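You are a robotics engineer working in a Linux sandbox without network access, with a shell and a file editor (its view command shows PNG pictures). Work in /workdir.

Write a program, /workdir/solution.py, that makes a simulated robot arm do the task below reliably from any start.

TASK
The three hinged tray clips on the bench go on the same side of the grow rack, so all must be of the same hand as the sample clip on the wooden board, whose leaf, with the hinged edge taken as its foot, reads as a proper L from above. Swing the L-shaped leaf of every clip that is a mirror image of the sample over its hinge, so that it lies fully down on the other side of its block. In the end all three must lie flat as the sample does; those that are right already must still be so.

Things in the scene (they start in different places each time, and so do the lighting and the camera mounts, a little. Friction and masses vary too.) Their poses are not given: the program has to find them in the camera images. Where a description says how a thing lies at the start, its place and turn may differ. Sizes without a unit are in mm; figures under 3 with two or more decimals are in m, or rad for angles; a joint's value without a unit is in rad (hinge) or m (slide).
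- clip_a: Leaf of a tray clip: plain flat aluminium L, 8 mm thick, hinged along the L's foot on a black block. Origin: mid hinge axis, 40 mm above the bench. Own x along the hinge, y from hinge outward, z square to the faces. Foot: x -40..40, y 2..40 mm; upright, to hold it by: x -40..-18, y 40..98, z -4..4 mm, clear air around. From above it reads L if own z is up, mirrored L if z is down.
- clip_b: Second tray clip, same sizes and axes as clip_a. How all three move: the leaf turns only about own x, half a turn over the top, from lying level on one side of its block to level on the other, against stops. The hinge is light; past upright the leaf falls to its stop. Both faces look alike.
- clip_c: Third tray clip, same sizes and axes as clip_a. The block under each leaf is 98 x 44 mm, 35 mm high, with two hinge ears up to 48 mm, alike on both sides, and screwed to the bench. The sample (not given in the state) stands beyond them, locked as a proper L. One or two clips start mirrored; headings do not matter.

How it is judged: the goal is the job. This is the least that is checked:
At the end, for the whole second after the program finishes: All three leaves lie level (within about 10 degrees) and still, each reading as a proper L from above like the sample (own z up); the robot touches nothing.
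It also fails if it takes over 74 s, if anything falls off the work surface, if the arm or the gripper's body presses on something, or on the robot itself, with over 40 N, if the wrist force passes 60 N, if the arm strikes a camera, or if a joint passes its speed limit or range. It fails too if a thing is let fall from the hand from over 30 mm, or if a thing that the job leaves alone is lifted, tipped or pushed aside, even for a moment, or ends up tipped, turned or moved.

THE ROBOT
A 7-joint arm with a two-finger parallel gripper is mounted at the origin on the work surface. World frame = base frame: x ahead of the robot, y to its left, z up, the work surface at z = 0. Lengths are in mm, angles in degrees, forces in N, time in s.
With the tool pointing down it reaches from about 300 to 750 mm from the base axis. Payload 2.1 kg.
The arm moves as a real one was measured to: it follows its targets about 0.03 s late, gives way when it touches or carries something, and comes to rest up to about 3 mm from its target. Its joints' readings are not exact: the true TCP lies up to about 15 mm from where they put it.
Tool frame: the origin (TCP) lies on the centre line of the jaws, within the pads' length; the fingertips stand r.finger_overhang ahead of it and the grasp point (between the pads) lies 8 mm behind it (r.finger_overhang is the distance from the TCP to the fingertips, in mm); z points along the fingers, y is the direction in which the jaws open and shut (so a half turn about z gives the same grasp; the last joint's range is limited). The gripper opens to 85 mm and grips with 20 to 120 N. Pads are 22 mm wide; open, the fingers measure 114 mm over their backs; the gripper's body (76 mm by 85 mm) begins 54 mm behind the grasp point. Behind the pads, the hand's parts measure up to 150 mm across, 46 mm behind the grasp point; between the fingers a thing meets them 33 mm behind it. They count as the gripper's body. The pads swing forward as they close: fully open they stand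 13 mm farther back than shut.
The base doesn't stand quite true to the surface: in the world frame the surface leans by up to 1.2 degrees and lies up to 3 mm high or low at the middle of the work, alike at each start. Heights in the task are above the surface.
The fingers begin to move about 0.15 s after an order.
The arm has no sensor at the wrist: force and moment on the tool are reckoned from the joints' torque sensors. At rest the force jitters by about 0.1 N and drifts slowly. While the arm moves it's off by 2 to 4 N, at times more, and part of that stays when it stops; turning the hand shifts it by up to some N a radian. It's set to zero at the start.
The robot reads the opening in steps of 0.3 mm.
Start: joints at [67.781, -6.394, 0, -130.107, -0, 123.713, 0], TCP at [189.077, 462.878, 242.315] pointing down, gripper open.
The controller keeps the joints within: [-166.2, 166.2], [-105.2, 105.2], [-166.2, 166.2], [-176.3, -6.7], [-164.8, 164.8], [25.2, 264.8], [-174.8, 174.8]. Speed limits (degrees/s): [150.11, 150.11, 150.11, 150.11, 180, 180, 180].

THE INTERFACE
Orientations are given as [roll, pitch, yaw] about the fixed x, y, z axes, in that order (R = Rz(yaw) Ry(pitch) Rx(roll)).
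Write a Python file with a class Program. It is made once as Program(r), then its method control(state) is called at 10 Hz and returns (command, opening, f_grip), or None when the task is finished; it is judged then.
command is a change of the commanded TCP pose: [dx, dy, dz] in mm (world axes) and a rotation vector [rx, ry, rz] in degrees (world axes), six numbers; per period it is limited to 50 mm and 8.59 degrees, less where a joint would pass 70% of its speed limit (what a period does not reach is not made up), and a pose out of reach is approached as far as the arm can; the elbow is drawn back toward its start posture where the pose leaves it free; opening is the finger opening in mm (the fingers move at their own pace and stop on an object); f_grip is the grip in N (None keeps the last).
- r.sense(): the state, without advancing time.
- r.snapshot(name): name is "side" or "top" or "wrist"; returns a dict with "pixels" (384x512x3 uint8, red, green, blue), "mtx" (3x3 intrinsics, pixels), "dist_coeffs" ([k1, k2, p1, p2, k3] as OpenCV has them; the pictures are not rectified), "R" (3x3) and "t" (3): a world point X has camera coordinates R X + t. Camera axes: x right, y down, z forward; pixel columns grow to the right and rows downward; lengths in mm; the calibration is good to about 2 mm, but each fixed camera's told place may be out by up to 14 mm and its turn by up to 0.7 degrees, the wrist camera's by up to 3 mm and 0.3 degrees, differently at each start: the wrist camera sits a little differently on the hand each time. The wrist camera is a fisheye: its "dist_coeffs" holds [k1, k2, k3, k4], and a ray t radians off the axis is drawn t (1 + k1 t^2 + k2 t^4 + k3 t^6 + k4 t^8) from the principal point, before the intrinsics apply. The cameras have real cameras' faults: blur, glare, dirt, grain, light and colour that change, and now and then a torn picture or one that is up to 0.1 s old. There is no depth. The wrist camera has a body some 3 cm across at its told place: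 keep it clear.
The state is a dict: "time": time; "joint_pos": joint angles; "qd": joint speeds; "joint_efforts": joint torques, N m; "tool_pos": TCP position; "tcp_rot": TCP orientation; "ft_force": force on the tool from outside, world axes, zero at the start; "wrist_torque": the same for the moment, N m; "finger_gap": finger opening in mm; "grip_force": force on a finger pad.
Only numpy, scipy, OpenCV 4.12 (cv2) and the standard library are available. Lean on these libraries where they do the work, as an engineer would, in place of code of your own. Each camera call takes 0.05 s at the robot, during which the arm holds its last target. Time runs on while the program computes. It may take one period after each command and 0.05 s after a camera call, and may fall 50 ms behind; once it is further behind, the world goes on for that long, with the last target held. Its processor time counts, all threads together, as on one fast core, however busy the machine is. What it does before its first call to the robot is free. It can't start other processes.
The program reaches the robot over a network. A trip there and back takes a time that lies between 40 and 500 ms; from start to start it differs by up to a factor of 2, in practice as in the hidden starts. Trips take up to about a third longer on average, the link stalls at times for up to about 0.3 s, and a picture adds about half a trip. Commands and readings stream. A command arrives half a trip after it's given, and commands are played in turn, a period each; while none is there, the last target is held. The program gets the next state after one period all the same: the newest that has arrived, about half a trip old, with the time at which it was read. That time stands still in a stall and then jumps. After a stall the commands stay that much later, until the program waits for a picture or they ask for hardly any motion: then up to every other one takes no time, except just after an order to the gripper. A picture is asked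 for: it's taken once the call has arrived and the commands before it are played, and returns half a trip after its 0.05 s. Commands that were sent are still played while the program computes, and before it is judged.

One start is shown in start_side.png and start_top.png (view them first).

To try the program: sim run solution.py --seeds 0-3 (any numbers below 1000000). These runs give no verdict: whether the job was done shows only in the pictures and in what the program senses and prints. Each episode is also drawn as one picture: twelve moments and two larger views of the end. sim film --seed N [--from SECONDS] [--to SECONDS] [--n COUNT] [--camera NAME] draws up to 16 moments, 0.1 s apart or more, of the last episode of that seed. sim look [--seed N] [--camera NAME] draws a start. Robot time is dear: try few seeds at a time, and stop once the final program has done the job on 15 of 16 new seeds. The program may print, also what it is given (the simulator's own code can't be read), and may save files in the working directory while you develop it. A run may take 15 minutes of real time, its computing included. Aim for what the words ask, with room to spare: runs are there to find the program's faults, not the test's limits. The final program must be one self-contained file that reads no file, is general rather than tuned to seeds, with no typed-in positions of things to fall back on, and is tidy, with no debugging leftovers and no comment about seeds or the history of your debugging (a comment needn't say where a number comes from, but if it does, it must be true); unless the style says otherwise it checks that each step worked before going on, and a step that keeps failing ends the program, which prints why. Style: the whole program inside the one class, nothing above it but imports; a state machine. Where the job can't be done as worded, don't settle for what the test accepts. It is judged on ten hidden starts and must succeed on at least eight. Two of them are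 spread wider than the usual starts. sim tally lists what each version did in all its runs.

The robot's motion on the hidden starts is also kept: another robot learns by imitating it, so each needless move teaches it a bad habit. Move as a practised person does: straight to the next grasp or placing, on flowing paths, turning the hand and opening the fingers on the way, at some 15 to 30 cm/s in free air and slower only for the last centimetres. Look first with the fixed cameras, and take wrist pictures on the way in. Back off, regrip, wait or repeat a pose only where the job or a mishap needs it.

View /workdir/start_side.png

View /workdir/start_top.png

```bash
cd /workdir; ls -la; sim --help; sim run --help; sim look --help; sim film --help; nproc; python3 -c "import cv2,scipy;print(cv2.__version__,scipy.__version__)"; pip list 2>/dev/null
```

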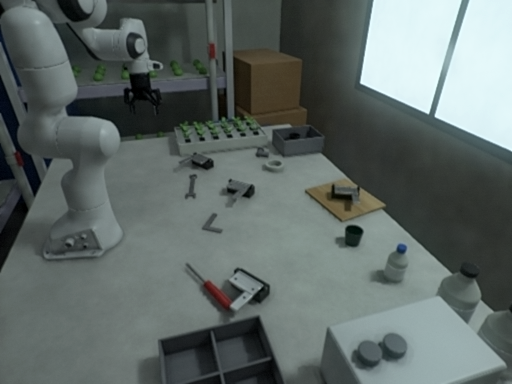

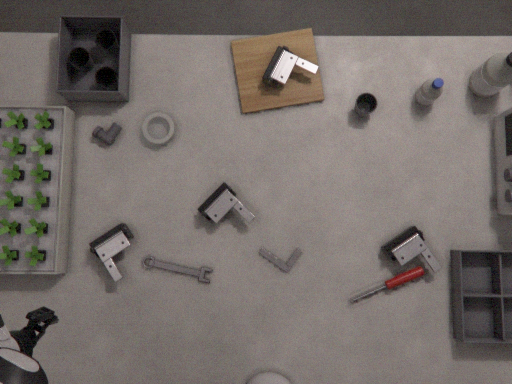

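```text
total 576
drwxr-xr-x  3 agent agent   4096 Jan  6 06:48 .
drwxr-xr-x 23 root  root    4096 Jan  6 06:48 ..
drwxr-xr-x  2 agent agent   4096 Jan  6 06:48 pics
-rw-r--r--  1 agent agent 229496 Jan  1  1970 start_side.png
-rw-r--r--  1 agent agent 340600 Jan  1  1970 start_top.png
usage: sim [-h] {run,look,film,tally} ...

positional arguments:
  {run,look,film,tally}

options:
  -h, --help            show this help message and exit
usage: sim run [-h] [--seeds SEEDS] [--film] program

positional arguments:
  program

options:
  -h, --help     show this help message and exit
  --seeds SEEDS
  --film
usage: sim look [-h] [--seed SEED] [--camera CAMERA]

options:
  -h, --help       show this help message and exit
  --seed SEED
  --camera CAMERA
usage: sim film [-h] [--seed SEED] [--from START] [--to STOP] [--n N]
                [--camera CAMERA]

options:
  -h, --help       show this help message and exit
  --seed SEED
  --from START
  --to STOP
  --n N
  --camera CAMERA
4
4.12.0 1.16.1
```

```bash
cd /workdir; for s in 0 1 2 3 4 5; do sim look --seed $s --camera top; done; sim look --seed 0 --camera wrist; sim look --seed 0 --camera side; ls pics; sim tally
```

```text
picture: /workdir/pics/look_1.png
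picture: /workdir/pics/look_2.png
picture: /workdir/pics/look_3.png
picture: /workdir/pics/look_4.png
picture: /workdir/pics/look_5.png
picture: /workdir/pics/look_6.png
picture: /workdir/pics/look_7.png
picture: /workdir/pics/look_8.png
look_1.png
look_2.png
look_3.png
look_4.png
look_5.png
look_6.png
look_7.png
look_8.png
no runs yet
```

```bash
cd /workdir; python3 -c "
import cv2,numpy as np
im=[cv2.imread(f'pics/look_{i}.png') for i in range(1,9)]
print([i.shape for i in im])
cv2.imwrite('m.png',np.vstack([np.hstack(im[0:3]),np.hstack(im[3:6]),np.hstack(im[6:8]+[im[0]*0])]))
a=cv2.imread('start_top.png');cv2.imwrite('m2.png',cv2.resize(a[20:330,70:460],None,fx=4,fy=4,interpolation=cv2.INTER_CUBIC))"
```

View /workdir/m.png

View /workdir/m2.png

```text
[(384, 512, 3), (384, 512, 3), (384, 512, 3), (384, 512, 3), (384, 512, 3), (384, 512, 3), (384, 512, 3), (384, 512, 3)]
```

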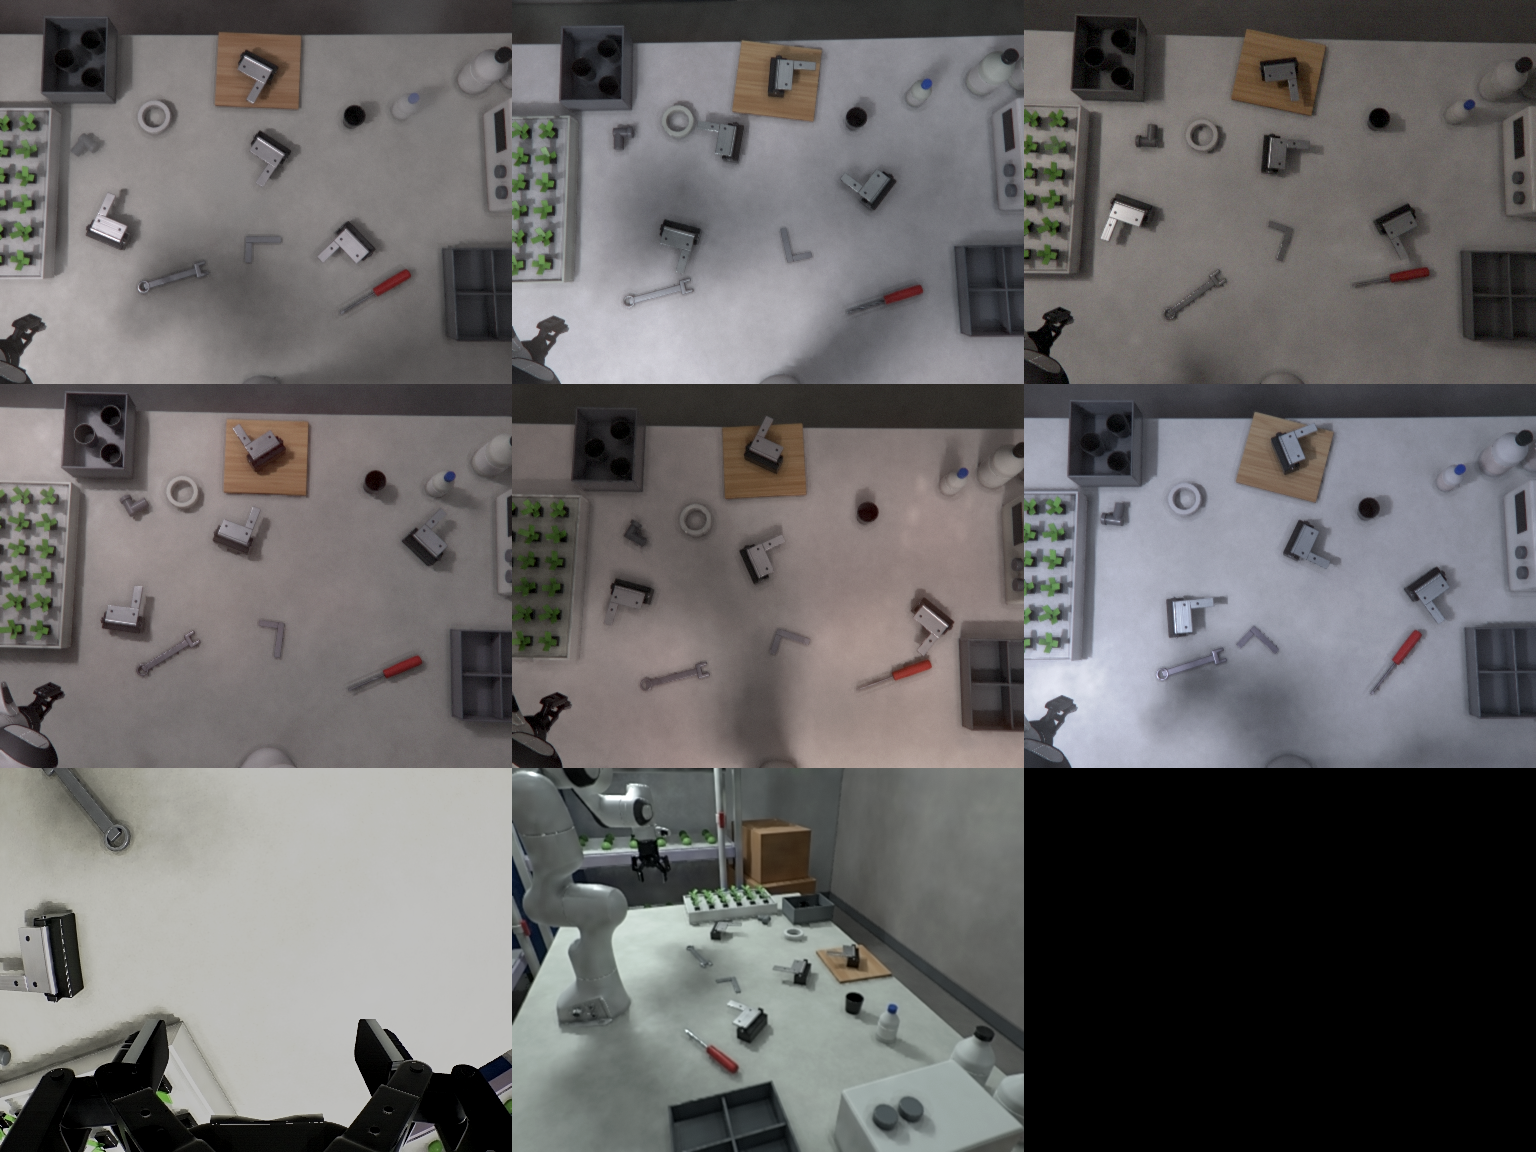

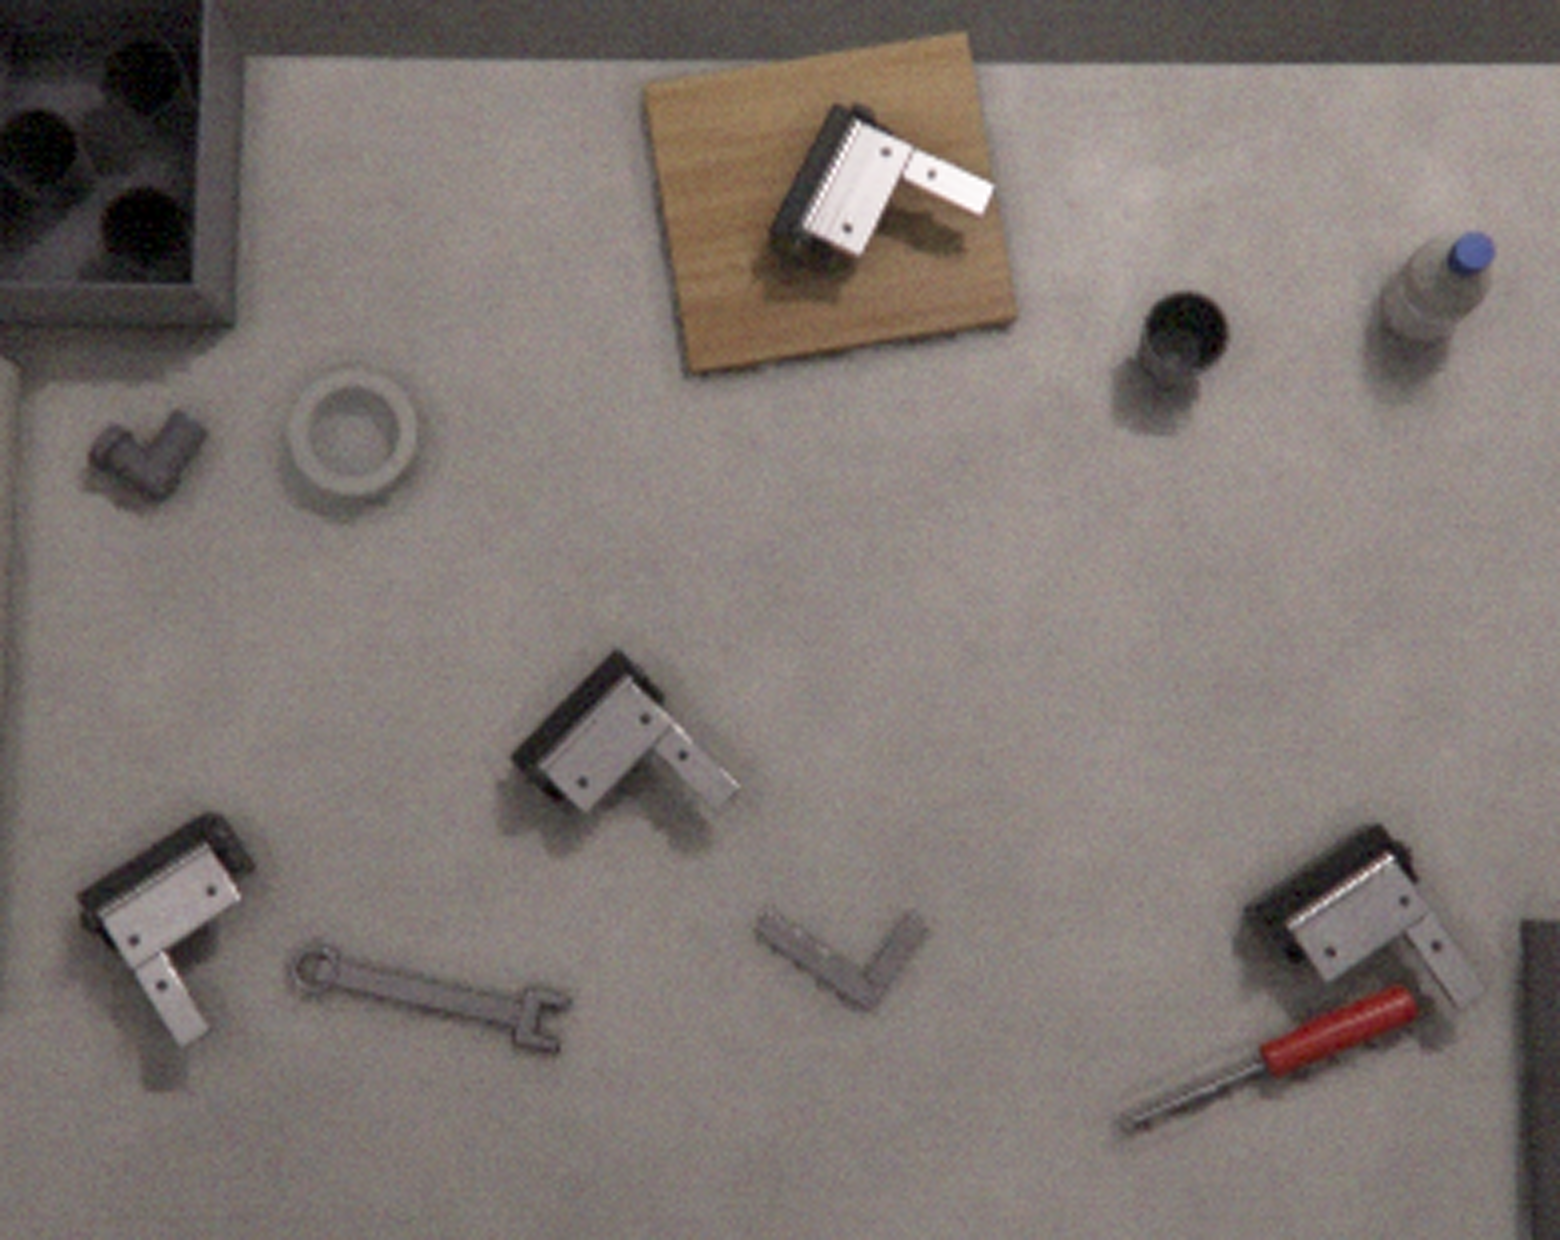

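```bash
cd /workdir; mkdir -p dev data; cat > dev/probe.py <<'E'
import numpy as np, pickle
class Program:
    def __init__(s,r):
        s.r=r; s.k=0; s.d=[]
        print('overhang',r.finger_overhang,[a for a in dir(r) if a[0]!='_'])
        print(r.sense())
        for n in ('top','side','wrist'):
            p=r.snapshot(n); s.d.append((n,p,r.sense())); print(n,{k:v for k,v in p.items() if k!='pixels'}, r.sense()['time'])
    def control(s,st):
        s.k+=1
        print(s.k,round(st['time'],3),np.round(st['tool_pos'],1),np.round(st['tcp_rot'],1),np.round(st['ft_force'],1),st['finger_gap'])
        if s.k<=10: return [14,-13,-5,0,0,0],50,20
        if s.k in (11,12,22): s.d.append(('wrist',s.r.snapshot('wrist'),s.r.sense()))
        if s.k==23:
            pickle.dump(s.d,open('data/probe.pk','wb')); return None
        return [0]*6,50,20
E
sim run dev/probe.py --seeds 0
```

```text
seed 0: ran (4.73 s)
  peaks (forces smoothed over 0.04 s; joint_speed as a share of its limit): {'wrist_N': 3.33, 'joint_speed': 0.16}
  printed:
    overhang 11.0 ['PlanningError', 'finger_overhang', 'sense', 'snapshot']
    {'time': 0.0, 'joint_pos': array([ 6.77728865e+01, -6.43986137e+00, -2.60499487e-04, -1.30245351e+02,
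           -3.79507773e-03,  1.23738409e+02,  1.17414258e-04]), 'qd': array([-1.28600643e-01, -4.82936256e-02, -1.15823682e-01,  9.51226205e-05,
            6.94775387e-02,  2.01513351e-01,  7.56821034e-03]), 'joint_efforts': array([ -0.39291956, -27.17331012,  -0.52610848,  23.6198136 ,
             0.65866626,   2.58954292,   0.10235496]), 'tool_pos': array([188.84954401, 462.09991716, 241.66019449]), 'tcp_rot': array([1.79996876e+02, 6.70808289e-02, 6.77746181e+01]), 'ft_force': array([0., 0., 0.]), 'wrist_torque': array([-0.00225132, -0.00145624, -0.00338634]), 'grip_force': 0.0, 'finger_gap': 85.39999999999999}
    top {'mtx': array([[481.12,   0.  , 261.82],
           [  0.  , 481.12, 194.22],
           [  0.  ,   0.  ,   1.  ]]), 'dist_coeffs': array([0.0317, 0.    , 0.    , 0.    , 0.    ]), 'R': array([[-0.01304807, -0.99990486, -0.0044752 ],
           [-0.99497538,  0.01342779, -0.0992154 ],
           [ 0.09926605,  0.00315814, -0.99505592]]), 't': array([   4.45394889,  523.36131557, 1193.6861955 ])} 0.15
    side {'mtx': array([[342.16533333,   0.        , 255.5       ],
           [  0.        , 342.16533333, 191.5       ],
           [  0.        ,   0.        ,   1.        ]]), 'dist_coeffs': array([-0.05,  0.06,  0.  ,  0.  ,  0.  ]), 'R': array([[ 0.95315217, -0.30211735, -0.01503518],
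           [-0.16613053, -0.48129414, -0.86067218],
           [ 0.25278765,  0.82284935, -0.50893746]]), 't': array([-488.87322666,  146.45284791, 1047.84458862])} 0.3417
    wrist {'mtx': array([[335.44,   0.  , 255.5 ],
           [  0.  , 335.2 , 191.5 ],
           [  0.  ,   0.  ,   1.  ]]), 'dist_coeffs': array([-0.012,  0.   ,  0.   ,  0.   ]), 'R': array([[-9.25596932e-01,  3.78510174e-01, -6.05936517e-04],
           [ 3.62239821e-01,  8.86271964e-01,  2.88624874e-01],
           [ 1.09784476e-01,  2.66930804e-01, -9.57442069e-01]]), 't': array([   1.10795761, -515.91011862,  233.88517352])} 0.5417
    1 0.542 [188.8 462.1 241.7] [1.80e+02 1.00e-01 6.78e+01] [-0.2 -0.4 -0.1] 85.39999999999999
    2 0.642 [188.8 462.1 241.7] [1.80e+02 1.00e-01 6.78e+01] [-0.1 -0.4 -0. ] 85.39999999999999
    3 0.742 [194.6 457.2 239.5] [179.9   0.2  67.7] [-4.5  3.5  0.2] 85.39999999999999
    4 0.842 [213.7 441.2 232.9] [180.    0.4  67.5] [-1.1  0.2 -1.3] 79.8
    5 0.942 [231.1 425.4 227.2] [-179.9    0.2   67.4] [ 0.1 -0.8 -0.1] 66.35999999999999
    6 1.042 [242.  413.8 223. ] [-179.9    0.2   67.6] [-3.1  1.9 -0.1] 51.8
    7 1.142 [254.6 401.9 218.2] [-180.     0.2   67.6] [-2.1  1.5 -0.6] 50.12
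    8 1.242 [270.2 388.  212.7] [-180.     0.2   67.5] [-2.3  1.5  0. ] 50.12
    9 1.342 [284.7 374.5 207.7] [-179.9    0.2   67.5] [-1.4  0.  -0. ] 50.12
    10 1.442 [297.6 361.7 203.3] [-1.799e+02  1.000e-01  6.750e+01] [-0.2  1.4  0.4] 50.12
    11 1.542 [311.  348.4 199.1] [-1.799e+02  1.000e-01  6.750e+01] [-2.3  0.6 -0.9] 50.12
    12 1.842 [330.3 331.6 191. ] [180.    0.   67.8] [-1.4  0.3 -0.9] 50.12
    13 2.133 [330.1 332.1 191.3] [179.9  -0.   67.6] [-1.4  1.2 -2.8] 50.12
    14 2.233 [329.6 332.6 191.3] [179.9  -0.   67.7] [-2.3  1.4 -2. ] 50.12
    15 2.333 [329.5 332.7 191.4] [179.9  -0.   67.8] [-2.2  1.3 -1.8] 50.12
    16 2.433 [329.9 332.3 191.4] [179.8   0.   67.7] [-2.1  0.9 -1.6] 50.12
    17 2.533 [330.  332.3 191.5] [179.8   0.   67.7] [-1.8  0.7 -1.8] 50.12
    18 2.633 [329.8 332.5 191.6] [179.8   0.   67.7] [-0.6  0.7 -1.8] 50.12
    19 2.733 [329.8 332.4 191.6] [179.8   0.   67.7] [-0.7  0.4 -2. ] 50.12
    20 2.833 [329.9 332.4 191.7] [179.8   0.   67.7] [-0.7  0.4 -1.7] 50.12
    21 2.933 [329.9 332.4 191.7] [179.8  -0.   67.7] [-0.3  0.6 -1.7] 50.12
    22 3.033 [329.9 332.4 191.8] [179.8  -0.   67.7] [-0.2  0.7 -1.9] 50.12
    23 3.333 [329.9 332.4 191.8] [179.8  -0.   67.7] [ 0.1  0.4 -1.7] 50.12
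seed 0 drawn, picture: /workdir/pics/film_1_0.png
1 run
```

```bash
cd /workdir; cat > dev/a.py <<'E'
import pickle,numpy as np,cv2
from scipy.spatial.transform import Rotation as Ro
np.set_printoptions(precision=3,suppress=True)
d=pickle.load(open('data/probe.pk','rb'))
for n,p,s in d:
    C=-p['R'].T@p['t']; Rt=Ro.from_euler('xyz',s['tcp_rot'],degrees=True).as_matrix()
    print(n,C, Rt.T@(C-s['tool_pos']) if n=='wrist' else '', (Rt.T@p['R'].T).ravel() if n=='wrist' else '')
cv2.imwrite('m.png',cv2.resize(np.vstack([np.hstack([d[0][1]['pixels'],d[2][1]['pixels']]),np.hstack([d[3][1]['pixels'],d[5][1]['pixels']])])[...,::-1],None,fx=1.6,fy=1.6,interpolation=cv2.INTER_CUBIC))
E
python3 dev/a.py; for s in $(seq 6 65); do sim look --seed $s --camera top; done | tail -2
```

View /workdir/m.png

```text
top [ 402.297   -6.344 1239.73 ]  
side [ 225.419 -939.428  651.985]  
wrist [162.232 394.386 372.837] [ -72.905    0.98  -131.091] [ 0.     0.957  0.29  -1.     0.     0.001  0.001 -0.29   0.957]
wrist [298.398 267.333 325.334] [ -69.204   -9.844 -134.687] [-0.     0.957  0.29  -1.    -0.001  0.     0.001 -0.29   0.957]
wrist [301.069 266.478 322.353] [ -72.124   -0.633 -131.092] [-0.004  0.957  0.29  -1.    -0.004 -0.001  0.001 -0.29   0.957]
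wrist [302.671 264.782 322.873] [ -72.891    0.946 -131.075] [ 0.     0.957  0.29  -1.     0.     0.001  0.001 -0.29   0.957]
picture: /workdir/pics/look_67.png
picture: /workdir/pics/look_68.png
```

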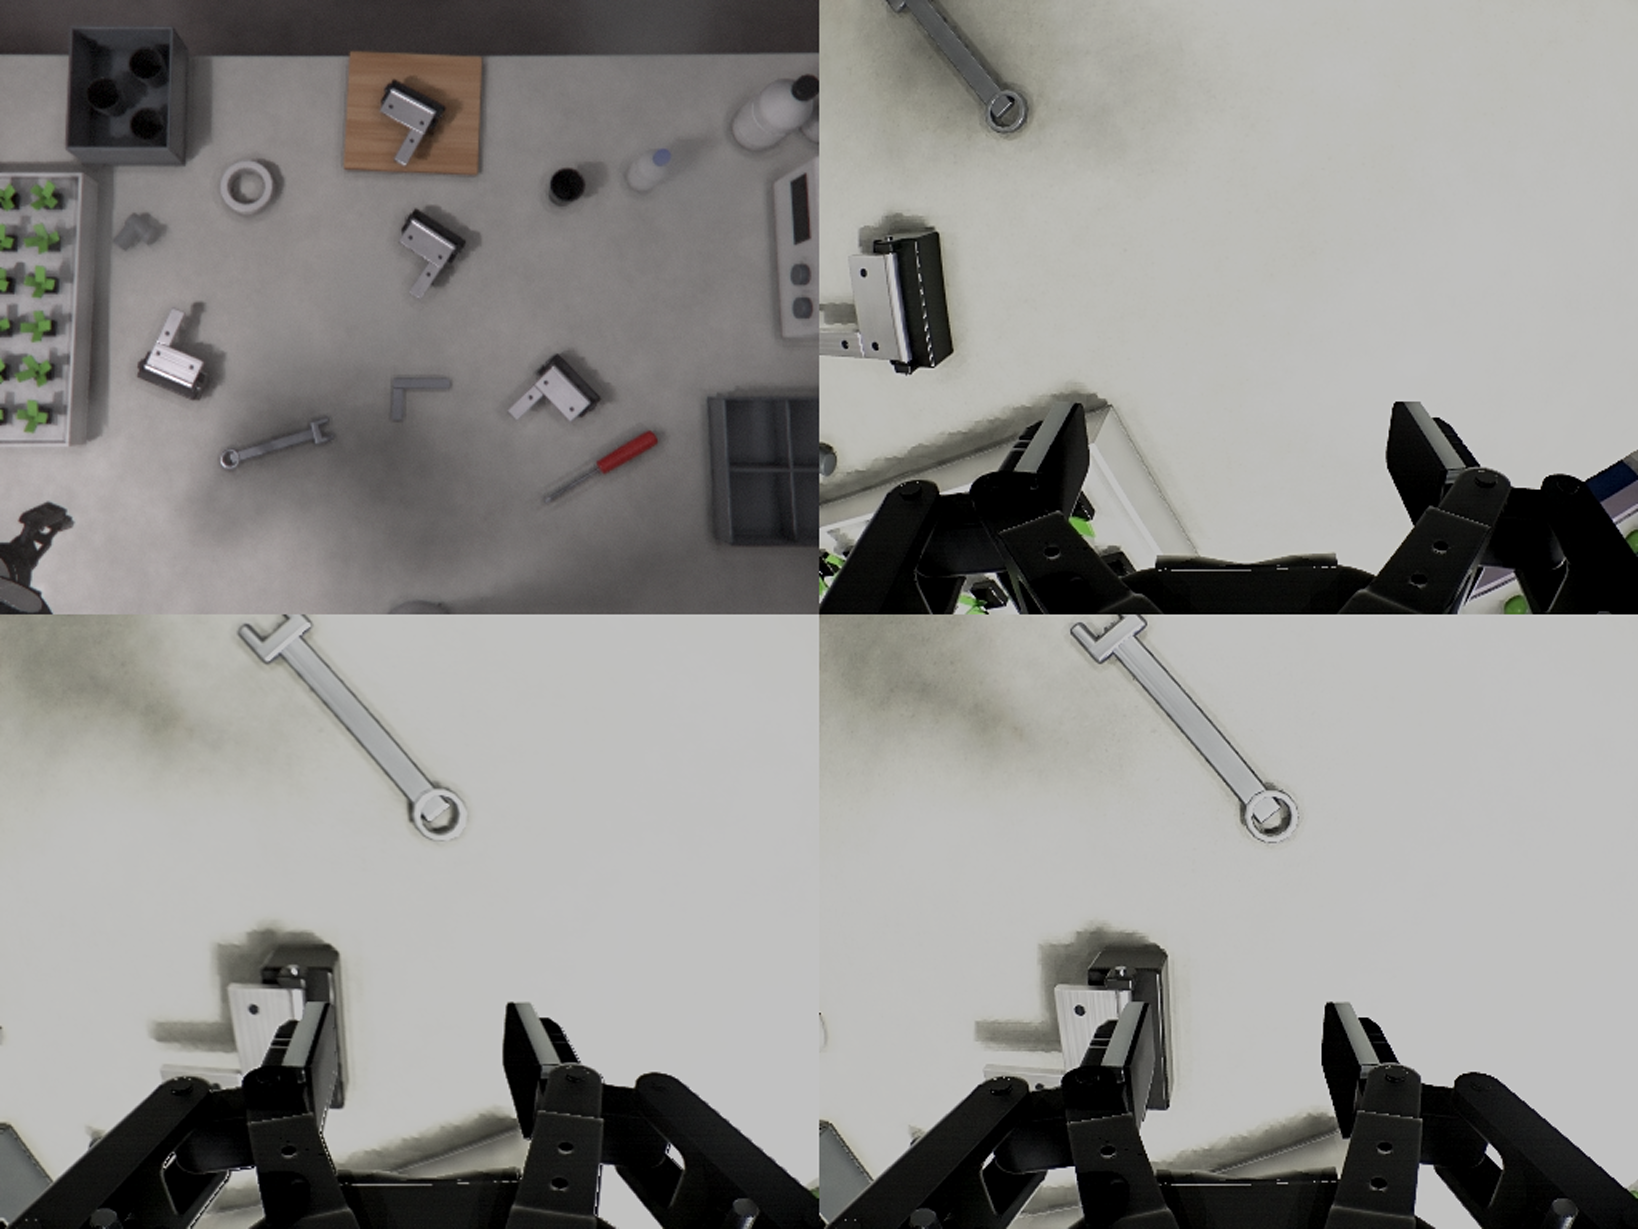

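```bash
cd /workdir; cat > dev/b.py <<'E'
import pickle,numpy as np,cv2
d=pickle.load(open('data/probe.pk','rb'))
def proj(p,X):
    c=X@p['R'].T+p['t']; k=p['dist_coeffs']
    if len(k)==4:
        r=np.hypot(c[...,0],c[...,1]); t=np.arctan2(r,c[...,2]); s=t*(1+k[0]*t*t)/r
    else:
        r2=(c[...,0]**2+c[...,1]**2)/c[...,2]**2; s=(1+k[0]*r2+k[1]*r2*r2)/c[...,2]
    return c[...,:2]*s[...,None]*np.diag(p['mtx'])[:2]+p['mtx'][:2,2]
def rect(p,x0,x1,y0,y1,z,st):
    x,y=np.meshgrid(np.arange(x1,x0,-st),np.arange(y1,y0,-st),indexing='ij')
    m=proj(p,np.stack([x,y,x*0+z],-1)).astype('f4')
    return cv2.remap(p['pixels'],m,None,cv2.INTER_CUBIC)[...,::-1]
cv2.imwrite('m.png',np.hstack([rect(d[0][1],360,520,300,460,44,.2),rect(d[2][1],360,520,300,460,44,.2)]))
im=[cv2.imread(f'pics/look_{i}.png') for i in range(9,29)]
cv2.imwrite('m2.png',np.vstack([np.hstack([a[20:310,50:480] for a in im[i:i+4]]) for i in range(0,20,4)]))
E
python3 dev/b.py
```

View /workdir/m.png

View /workdir/m2.png

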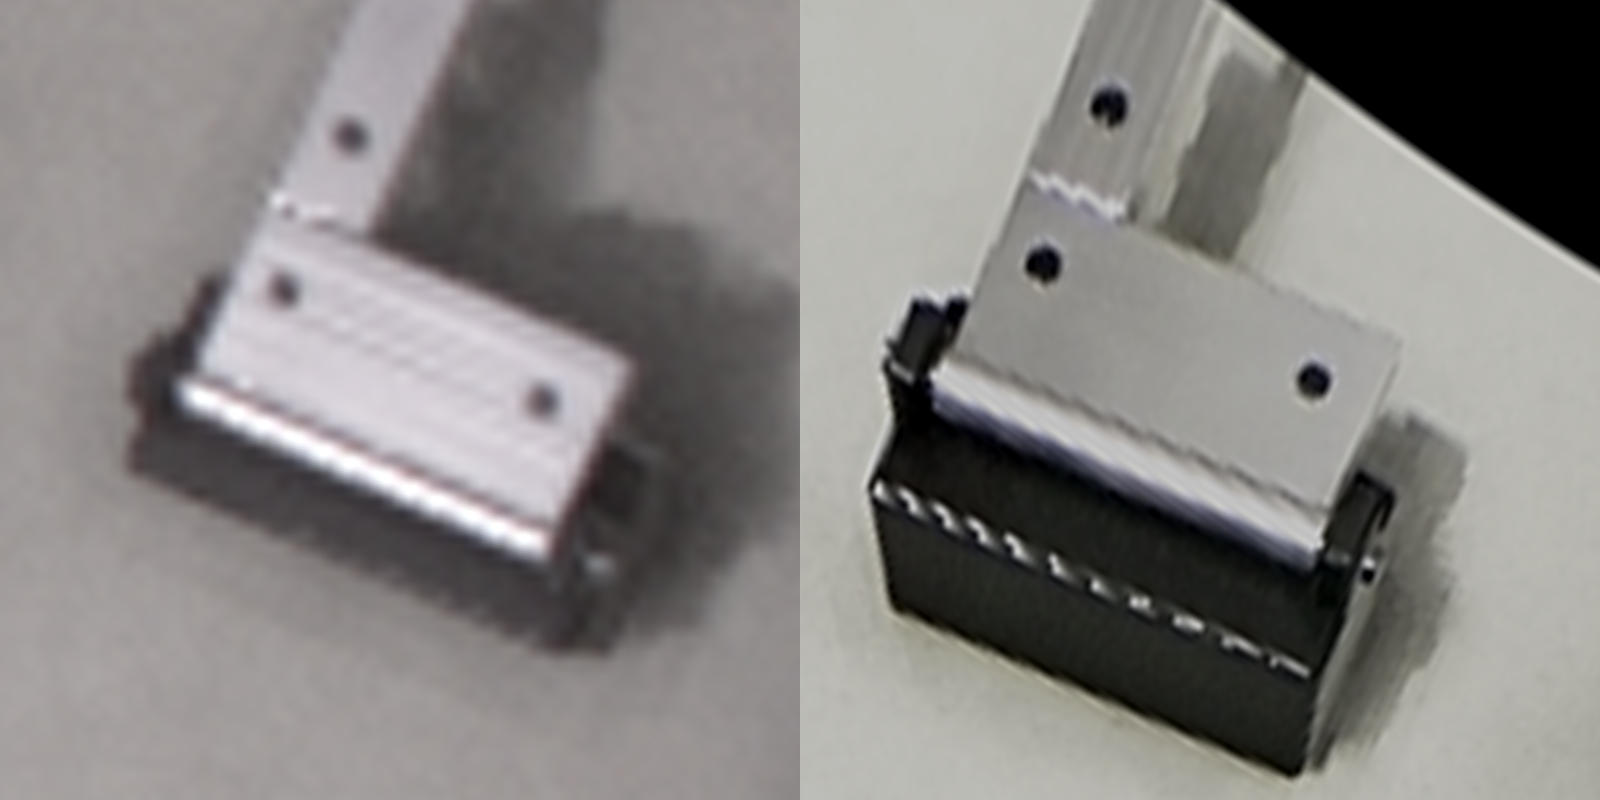

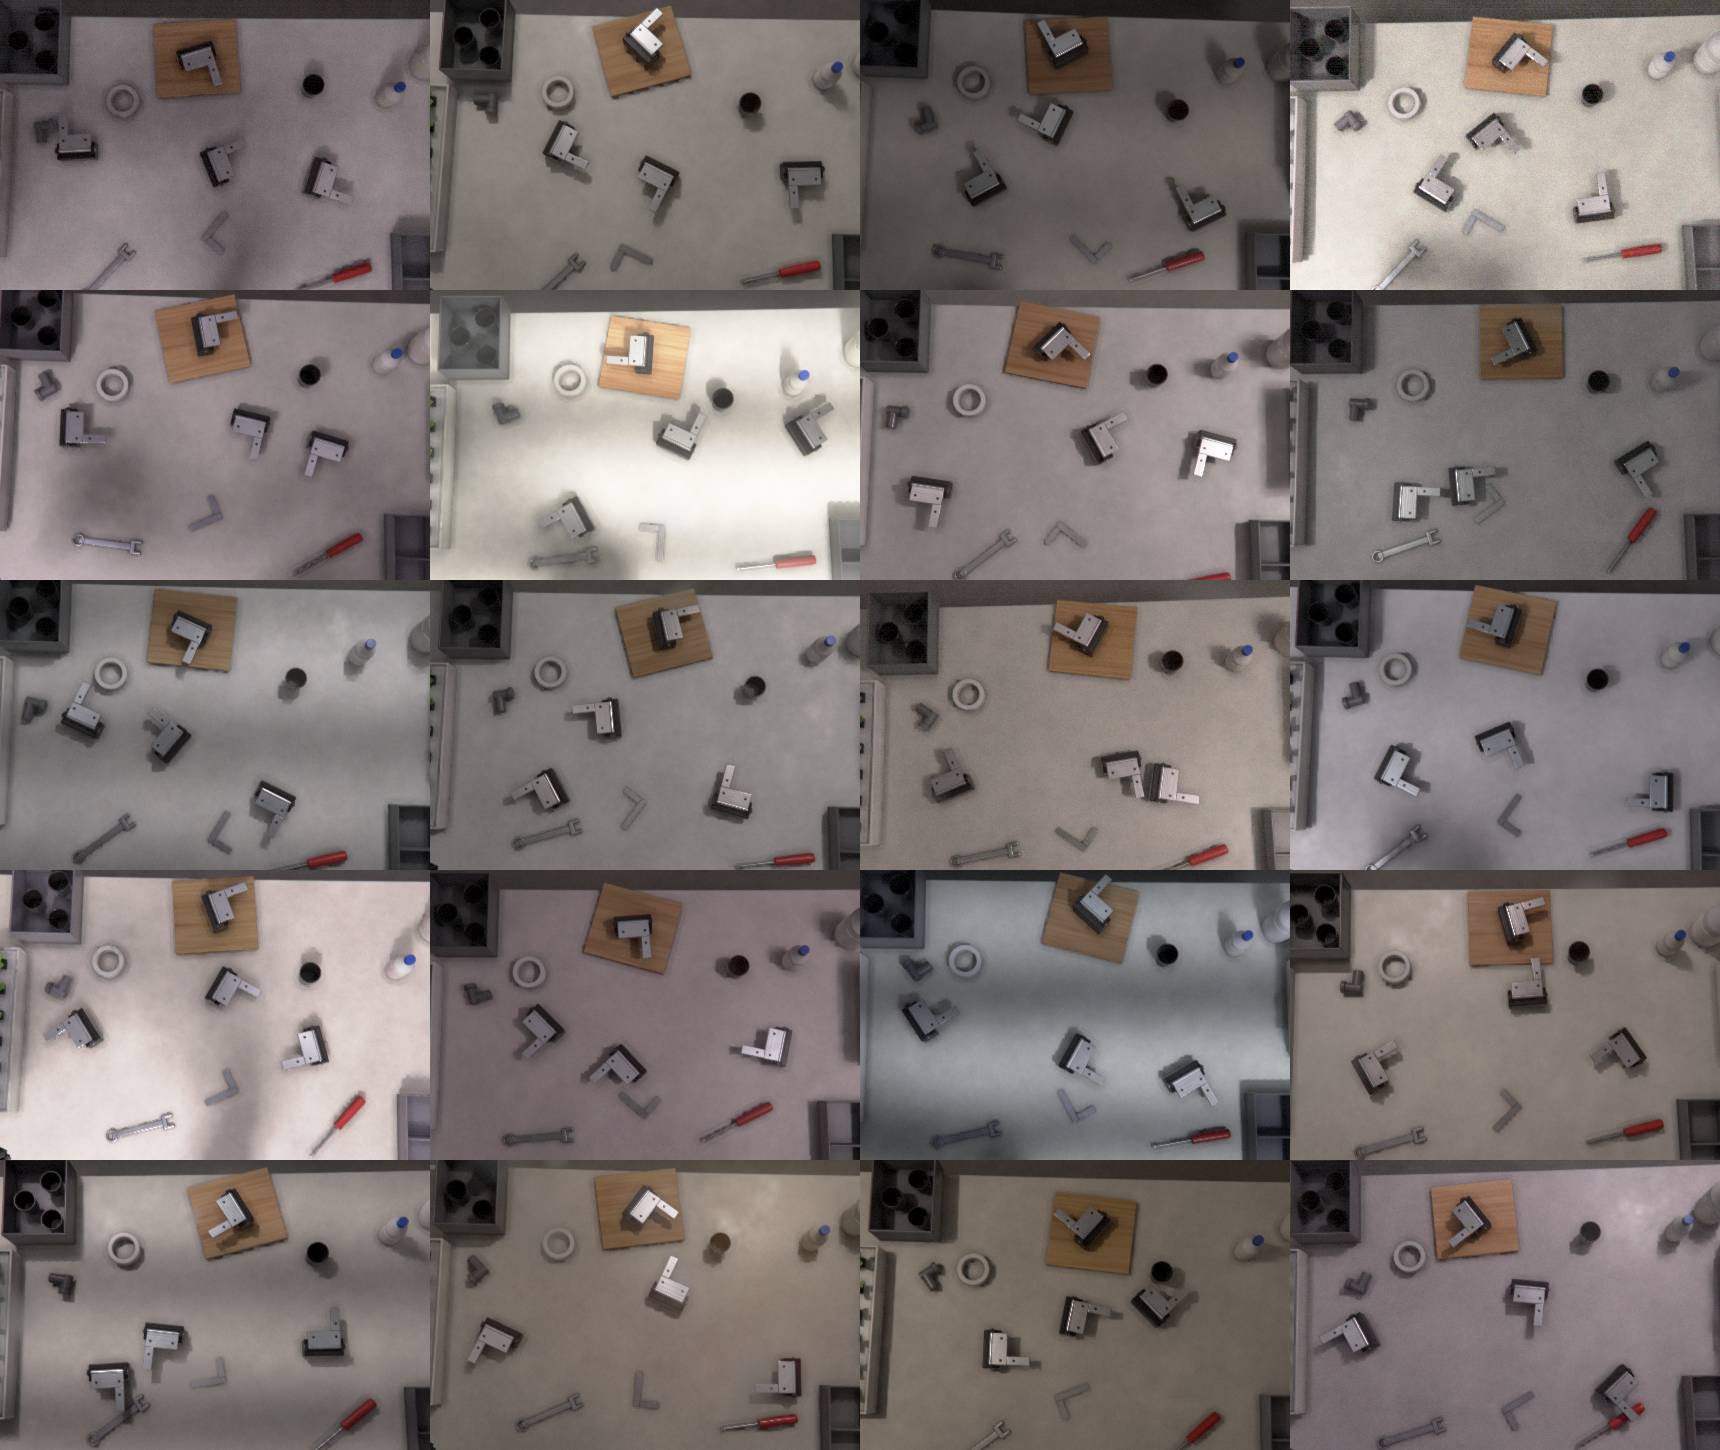

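```bash
cd /workdir; (for s in $(seq 66 165); do sim look --seed $s --camera top; done | tail -1)
cat > dev/vis.py <<'E'
import cv2
import numpy as np
from scipy.optimize import least_squares
class V:
    HINGE_Z = 40.0
    FACE_Z = 44.0
    HOLES = np.array([[-28.0, 26.0], [28.0, 26.0], [-29.0, 60.0]])
    OUTLINE = np.array([[-40, 6], [-40, 98], [-18, 98], [-18, 40], [40, 40], [40, 6]], float)

    @staticmethod
    def project(pic, points):
        cam = points @ pic["R"].T + pic["t"]
        k = pic["dist_coeffs"]
        side = np.maximum(np.hypot(cam[..., 0], cam[..., 1]), 1e-9)
        if len(k) == 4:
            t = np.arctan2(side, cam[..., 2])
            drawn = t * np.polyval([k[3], k[2], k[1], k[0], 1], t * t)
        else:
            t = side / cam[..., 2]
            drawn = t * np.polyval([k[4], k[1], k[0], 1], t * t)
        return cam[..., :2] * (drawn / side)[..., None] * np.diag(pic["mtx"])[:2] + pic["mtx"][:2, 2]

    @staticmethod
    def place(poses, points):
        """World xy of points given in the frame of each pose (x, y, heading[, scale])."""
        poses = np.asarray(poses, float)
        c, s = np.cos(poses[..., 2, None]), np.sin(poses[..., 2, None])
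        u, v = np.asarray(points, float).T
        return np.stack([poses[..., 0, None] + u * s + v * c, poses[..., 1, None] - u * c + v * s], -1)

    def plan_view(self, pic, low, high, step, z):
        x, y = np.meshgrid(np.arange(low[0], high[0], step), np.arange(low[1], high[1], step))
        pixels = self.project(pic, np.stack([x, y, np.full_like(x, z)], -1)).astype(np.float32)
        colour = cv2.remap(pic["pixels"], pixels, None, cv2.INTER_CUBIC, borderMode=cv2.BORDER_REPLICATE)
        grey = np.log(colour.astype(np.float32) @ np.float32([0.3, 0.45, 0.25]) + 10)
        grey = cv2.GaussianBlur(grey, (0, 0), 1.3 / step)
        n = round(7 / step)
        ring = np.zeros((2 * n + 1, 2 * n + 1), np.uint8)
        cv2.circle(ring, (n, n), n, 1)
        return {"low": np.asarray(low, float), "step": step, "colour": colour, "grey": grey,
                "dots": cv2.erode(grey, ring) - grey}

    @staticmethod
    def read(view, layer, xy):
        at = ((xy - view["low"]) / view["step"]).astype(np.float32)
        return cv2.remap(view[layer], at, None, cv2.INTER_LINEAR, borderMode=cv2.BORDER_REPLICATE)

    def rough_poses(self, view, count):
        step = 4.0
        shrink = view["step"] / step
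        grey = cv2.resize(view["grey"], None, fx=shrink, fy=shrink, interpolation=cv2.INTER_AREA)
        dots = cv2.resize(cv2.dilate(view["dots"], np.ones((5, 5))), None, fx=shrink, fy=shrink, interpolation=cv2.INTER_AREA)
        dots = np.clip(dots, 0, 0.25)
        def kernel(heading, points):
            k = np.zeros((31, 31), np.float32)
            at = np.rint(self.place([0, 0, heading], points) / step).astype(int) + 15
            np.add.at(k, (at[:, 1], at[:, 0]), 1 / len(at))
            return k
        line = lambda v, half: [(u, v) for u in np.linspace(-half, half, 7)]
        headings = np.radians(np.arange(0, 360, 10))
        scores = []
        for a in headings:
            strip, foot, behind = (cv2.filter2D(grey, -1, kernel(a, p)) for p in (line(-13, 40), line(14, 33) + line(32, 33), line(-42, 40)))
            holes = cv2.filter2D(dots, -1, kernel(a, self.HOLES[:2]))
            scores.append(np.minimum(np.minimum(foot, behind + 0.2) - strip, 0.8) + 3 * holes)
        scores = np.array(scores)
        best, turn = scores.max(0), scores.argmax(0)
        poses = []
        for _ in range(count):
            _, _, _, (col, row) = cv2.minMaxLoc(best)
            poses.append([*(view["low"] + (np.array([col, row]) + 0.25) * step), headings[turn[row, col]]])
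            cv2.circle(best, (col, row), 6, -9, -1)
        return np.array(poses)

    def evidence(self, view, poses):
        """Scores, for each pose: the block and foot; a proper upright; a mirrored upright."""
        def grey(points): return self.read(view, "grey", self.place(poses, points))
        def holes(points): return np.clip(self.read(view, "dots", self.place(poses, points)) / 0.2, -0.3, None)
        def edge(a, b, n=6):
            along = np.linspace(a, b, n)
            across = np.array([b[1] - a[1], a[0] - b[0]], float)
            across *= 2.5 / np.linalg.norm(across)
            return np.tanh(np.abs(grey(along + across) - grey(along - across)) / 0.15).mean(1)
        foot = grey([(u, v) for u in np.linspace(-34, 34, 6) for v in (12, 18, 34)])
        block = grey([(u, v) for u in np.linspace(-42, 42, 8) for v in (-10, -16)] + [(-46, 0), (46, 0), (-46, 12), (46, 12)])
        level = foot.mean(1)
        body = (2 * np.tanh((level[:, None] - block) / 0.4).mean(1) - 3 * foot.std(1)
                + np.tanh(holes(self.HOLES[:2])).sum(1)
                + 0.5 * (edge((-40, 8), (-40, 36)) + edge((40, 8), (40, 36)) + edge((-14, 40), (14, 40))))
        uprights = []
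        for hand in (1, -1):
            m = np.array([hand, 1])
            face = grey(m * [(u, v) for u in (-34, -24) for v in (48, 72, 82, 92)])
            uprights.append(1.5 * np.tanh(holes(m * self.HOLES[2:]))[:, 0]
                            - np.tanh(np.abs(face - level[:, None]) / 0.3).mean(1)
                            + 0.5 * (edge(m * (-40, 46), m * (-40, 94)) + edge(m * (-18, 46), m * (-18, 94))
                                     + edge(m * (-36, 98), m * (-22, 98), 3) + edge(m * (20, 40), m * (37, 40), 3)))
        return body, np.array(uprights)

    def fit(self, view, pose):
        grid = np.stack(np.meshgrid(*[np.arange(-3, 4)] * 3), -1).reshape(-1, 3)
        for shift, turn in ((2.5, 0.05), (0.8, 0.017)):
            poses = pose + grid * [shift, shift, turn]
            body, uprights = self.evidence(view, poses)
            total = body + uprights.max(0)
            i = total.argmax()
            pose = poses[i]
        lead = uprights[0, i] - uprights[1, i]
        return {"pose": pose, "score": total[i], "hand": 1 if lead > 0 else -1, "margin": abs(lead)}

    def survey(self, pic):
        view = self.plan_view(pic, (180, -560), (920, 560), 2.0, self.FACE_Z)
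        found = []
        for clip in sorted((self.fit(view, p) for p in self.rough_poses(view, 14)), key=lambda c: -c["score"]):
            if all(np.linalg.norm(clip["pose"][:2] - c["pose"][:2]) > 60 for c in found):
                around = self.read(view, "colour", self.place([clip["pose"]], [(u, v) for u in (-62, 62) for v in range(-30, 50, 10)]+[(u,-38) for u in range(-40,41,10)]))[0].astype(float)
                clip["wood"] = np.median(np.log((around[:, 0] + 5) / (around[:, 2] + 5))) - np.log(np.median(view["colour"][::8,::8,0])/np.median(view["colour"][::8,::8,2]))
                found.append(clip)
        return found
E
cat > dev/t.py <<'E'
import pickle,numpy as np,cv2,time,sys
sys.path.insert(0,'dev')
from vis import V
cv2.setNumThreads(1)
v=V(); p=pickle.load(open('data/probe.pk','rb'))[0][1]
rows=[];tiles=[];P=[]
for i in list(range(1,7))+list(range(9,169)):
    p['pixels']=cv2.imread(f'pics/look_{i}.png')[...,::-1].copy()
    t=time.process_time(); f=v.survey(p); t=time.process_time()-t
    c=[x for x in f[:4] if x['wood']<.3]
    sm=[x for x in f[:4] if x['wood']>=.3]
    print(i,'%.2f'%t,' '.join('%.1f/%+.1f/%.2f'%(x['score'],x['margin']*x['hand'],x['wood']) for x in f[:4]),'| %.1f'%f[4]['score'],'' if len(c)==3 and sum(x['hand']<0 for x in c) in(1,2) and sm[0]['hand']>0 else 'BAD')
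    P+=[x['pose'] for x in c]
    for x in f[:4]:
        u,w=np.meshgrid(np.arange(-70,70,1.),np.arange(115,-45,-1.))
        xy=v.place(x['pose'],np.stack([u.ravel(),w.ravel()],1)).reshape(160,140,2)
        im=cv2.remap(p['pixels'],v.project(p,np.dstack([xy,u*0+44])).astype('f4'),None,cv2.INTER_CUBIC)[...,::-1].copy()
        cv2.putText(im,'%d %.1f %+.1f'%(i,x['score'],x['margin']*x['hand']),(2,155),0,.45,(0,255,255))
        tiles.append((min(x['score']/3,x['margin']),im))
tiles.sort(key=lambda t:t[0])
cv2.imwrite('m.png',np.vstack([np.hstack([t[1] for t in tiles[i:i+10]]) for i in range(0,50,10)]))
P=np.array(P);print(P.min(0),P.max(0),np.hypot(P[:,0],P[:,1]).max(),np.hypot(P[:,0],P[:,1]).min())
E
python3 dev/t.py
```

View /workdir/m.png

```text
picture: /workdir/pics/look_168.png
1 2.56 8.5/-3.7/0.01 8.3/+3.6/0.43 7.8/+3.4/0.01 7.8/+2.9/0.01 | 1.5 
2 1.81 7.9/+3.1/0.45 7.3/+2.7/-0.02 6.6/-2.6/-0.00 6.2/+2.3/-0.02 | 1.8 
3 1.99 8.5/-3.8/-0.02 7.9/+3.6/-0.01 7.5/-3.2/-0.02 7.4/+2.9/0.51 | 1.6 
4 2.39 7.3/-2.7/0.02 7.0/-2.0/0.01 7.0/+2.1/-0.01 2.1/+0.2/0.07 | 2.0 BAD
5 2.22 7.7/+3.1/0.02 7.6/+2.7/0.46 7.5/+2.8/-0.01 6.9/-2.9/-0.01 | 0.4 
6 1.84 8.4/+3.7/0.40 8.1/-3.5/0.01 7.9/+3.3/0.01 7.4/-2.8/0.01 | 2.1 
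9 1.91 8.5/+3.7/0.55 7.7/-2.3/-0.02 7.5/+3.0/-0.01 7.5/+2.7/-0.01 | 2.1 
10 2.07 8.3/-3.4/-0.01 8.1/-3.1/-0.01 8.1/+2.8/-0.01 7.5/+2.7/0.45 | 2.5 
11 1.99 8.5/+4.0/0.47 8.5/+3.6/-0.00 7.9/-3.4/0.00 7.6/+3.0/-0.00 | 2.5 
12 2.19 8.5/+3.8/0.47 7.7/+3.1/-0.01 7.7/-2.6/0.01 7.4/+3.1/0.00 | 2.3 
13 1.93 8.5/+3.8/0.47 8.2/-3.7/0.00 7.8/-3.2/-0.00 7.7/+2.8/-0.00 | 1.3 
Traceback (most recent call last):
  File "/workdir/dev/t.py", line 12, in <module>
    print(i,'%.2f'%t,' '.join('%.1f/%+.1f/%.2f'%(x['score'],x['margin']*x['hand'],x['wood']) for x in f[:4]),'| %.1f'%f[4]['score'],'' if len(c)==3 and sum(x['hand']<0 for x in c) in(1,2) and sm[0]['hand']>0 else 'BAD')
                                                                                                                      ~^^^
IndexError: list index out of range
```

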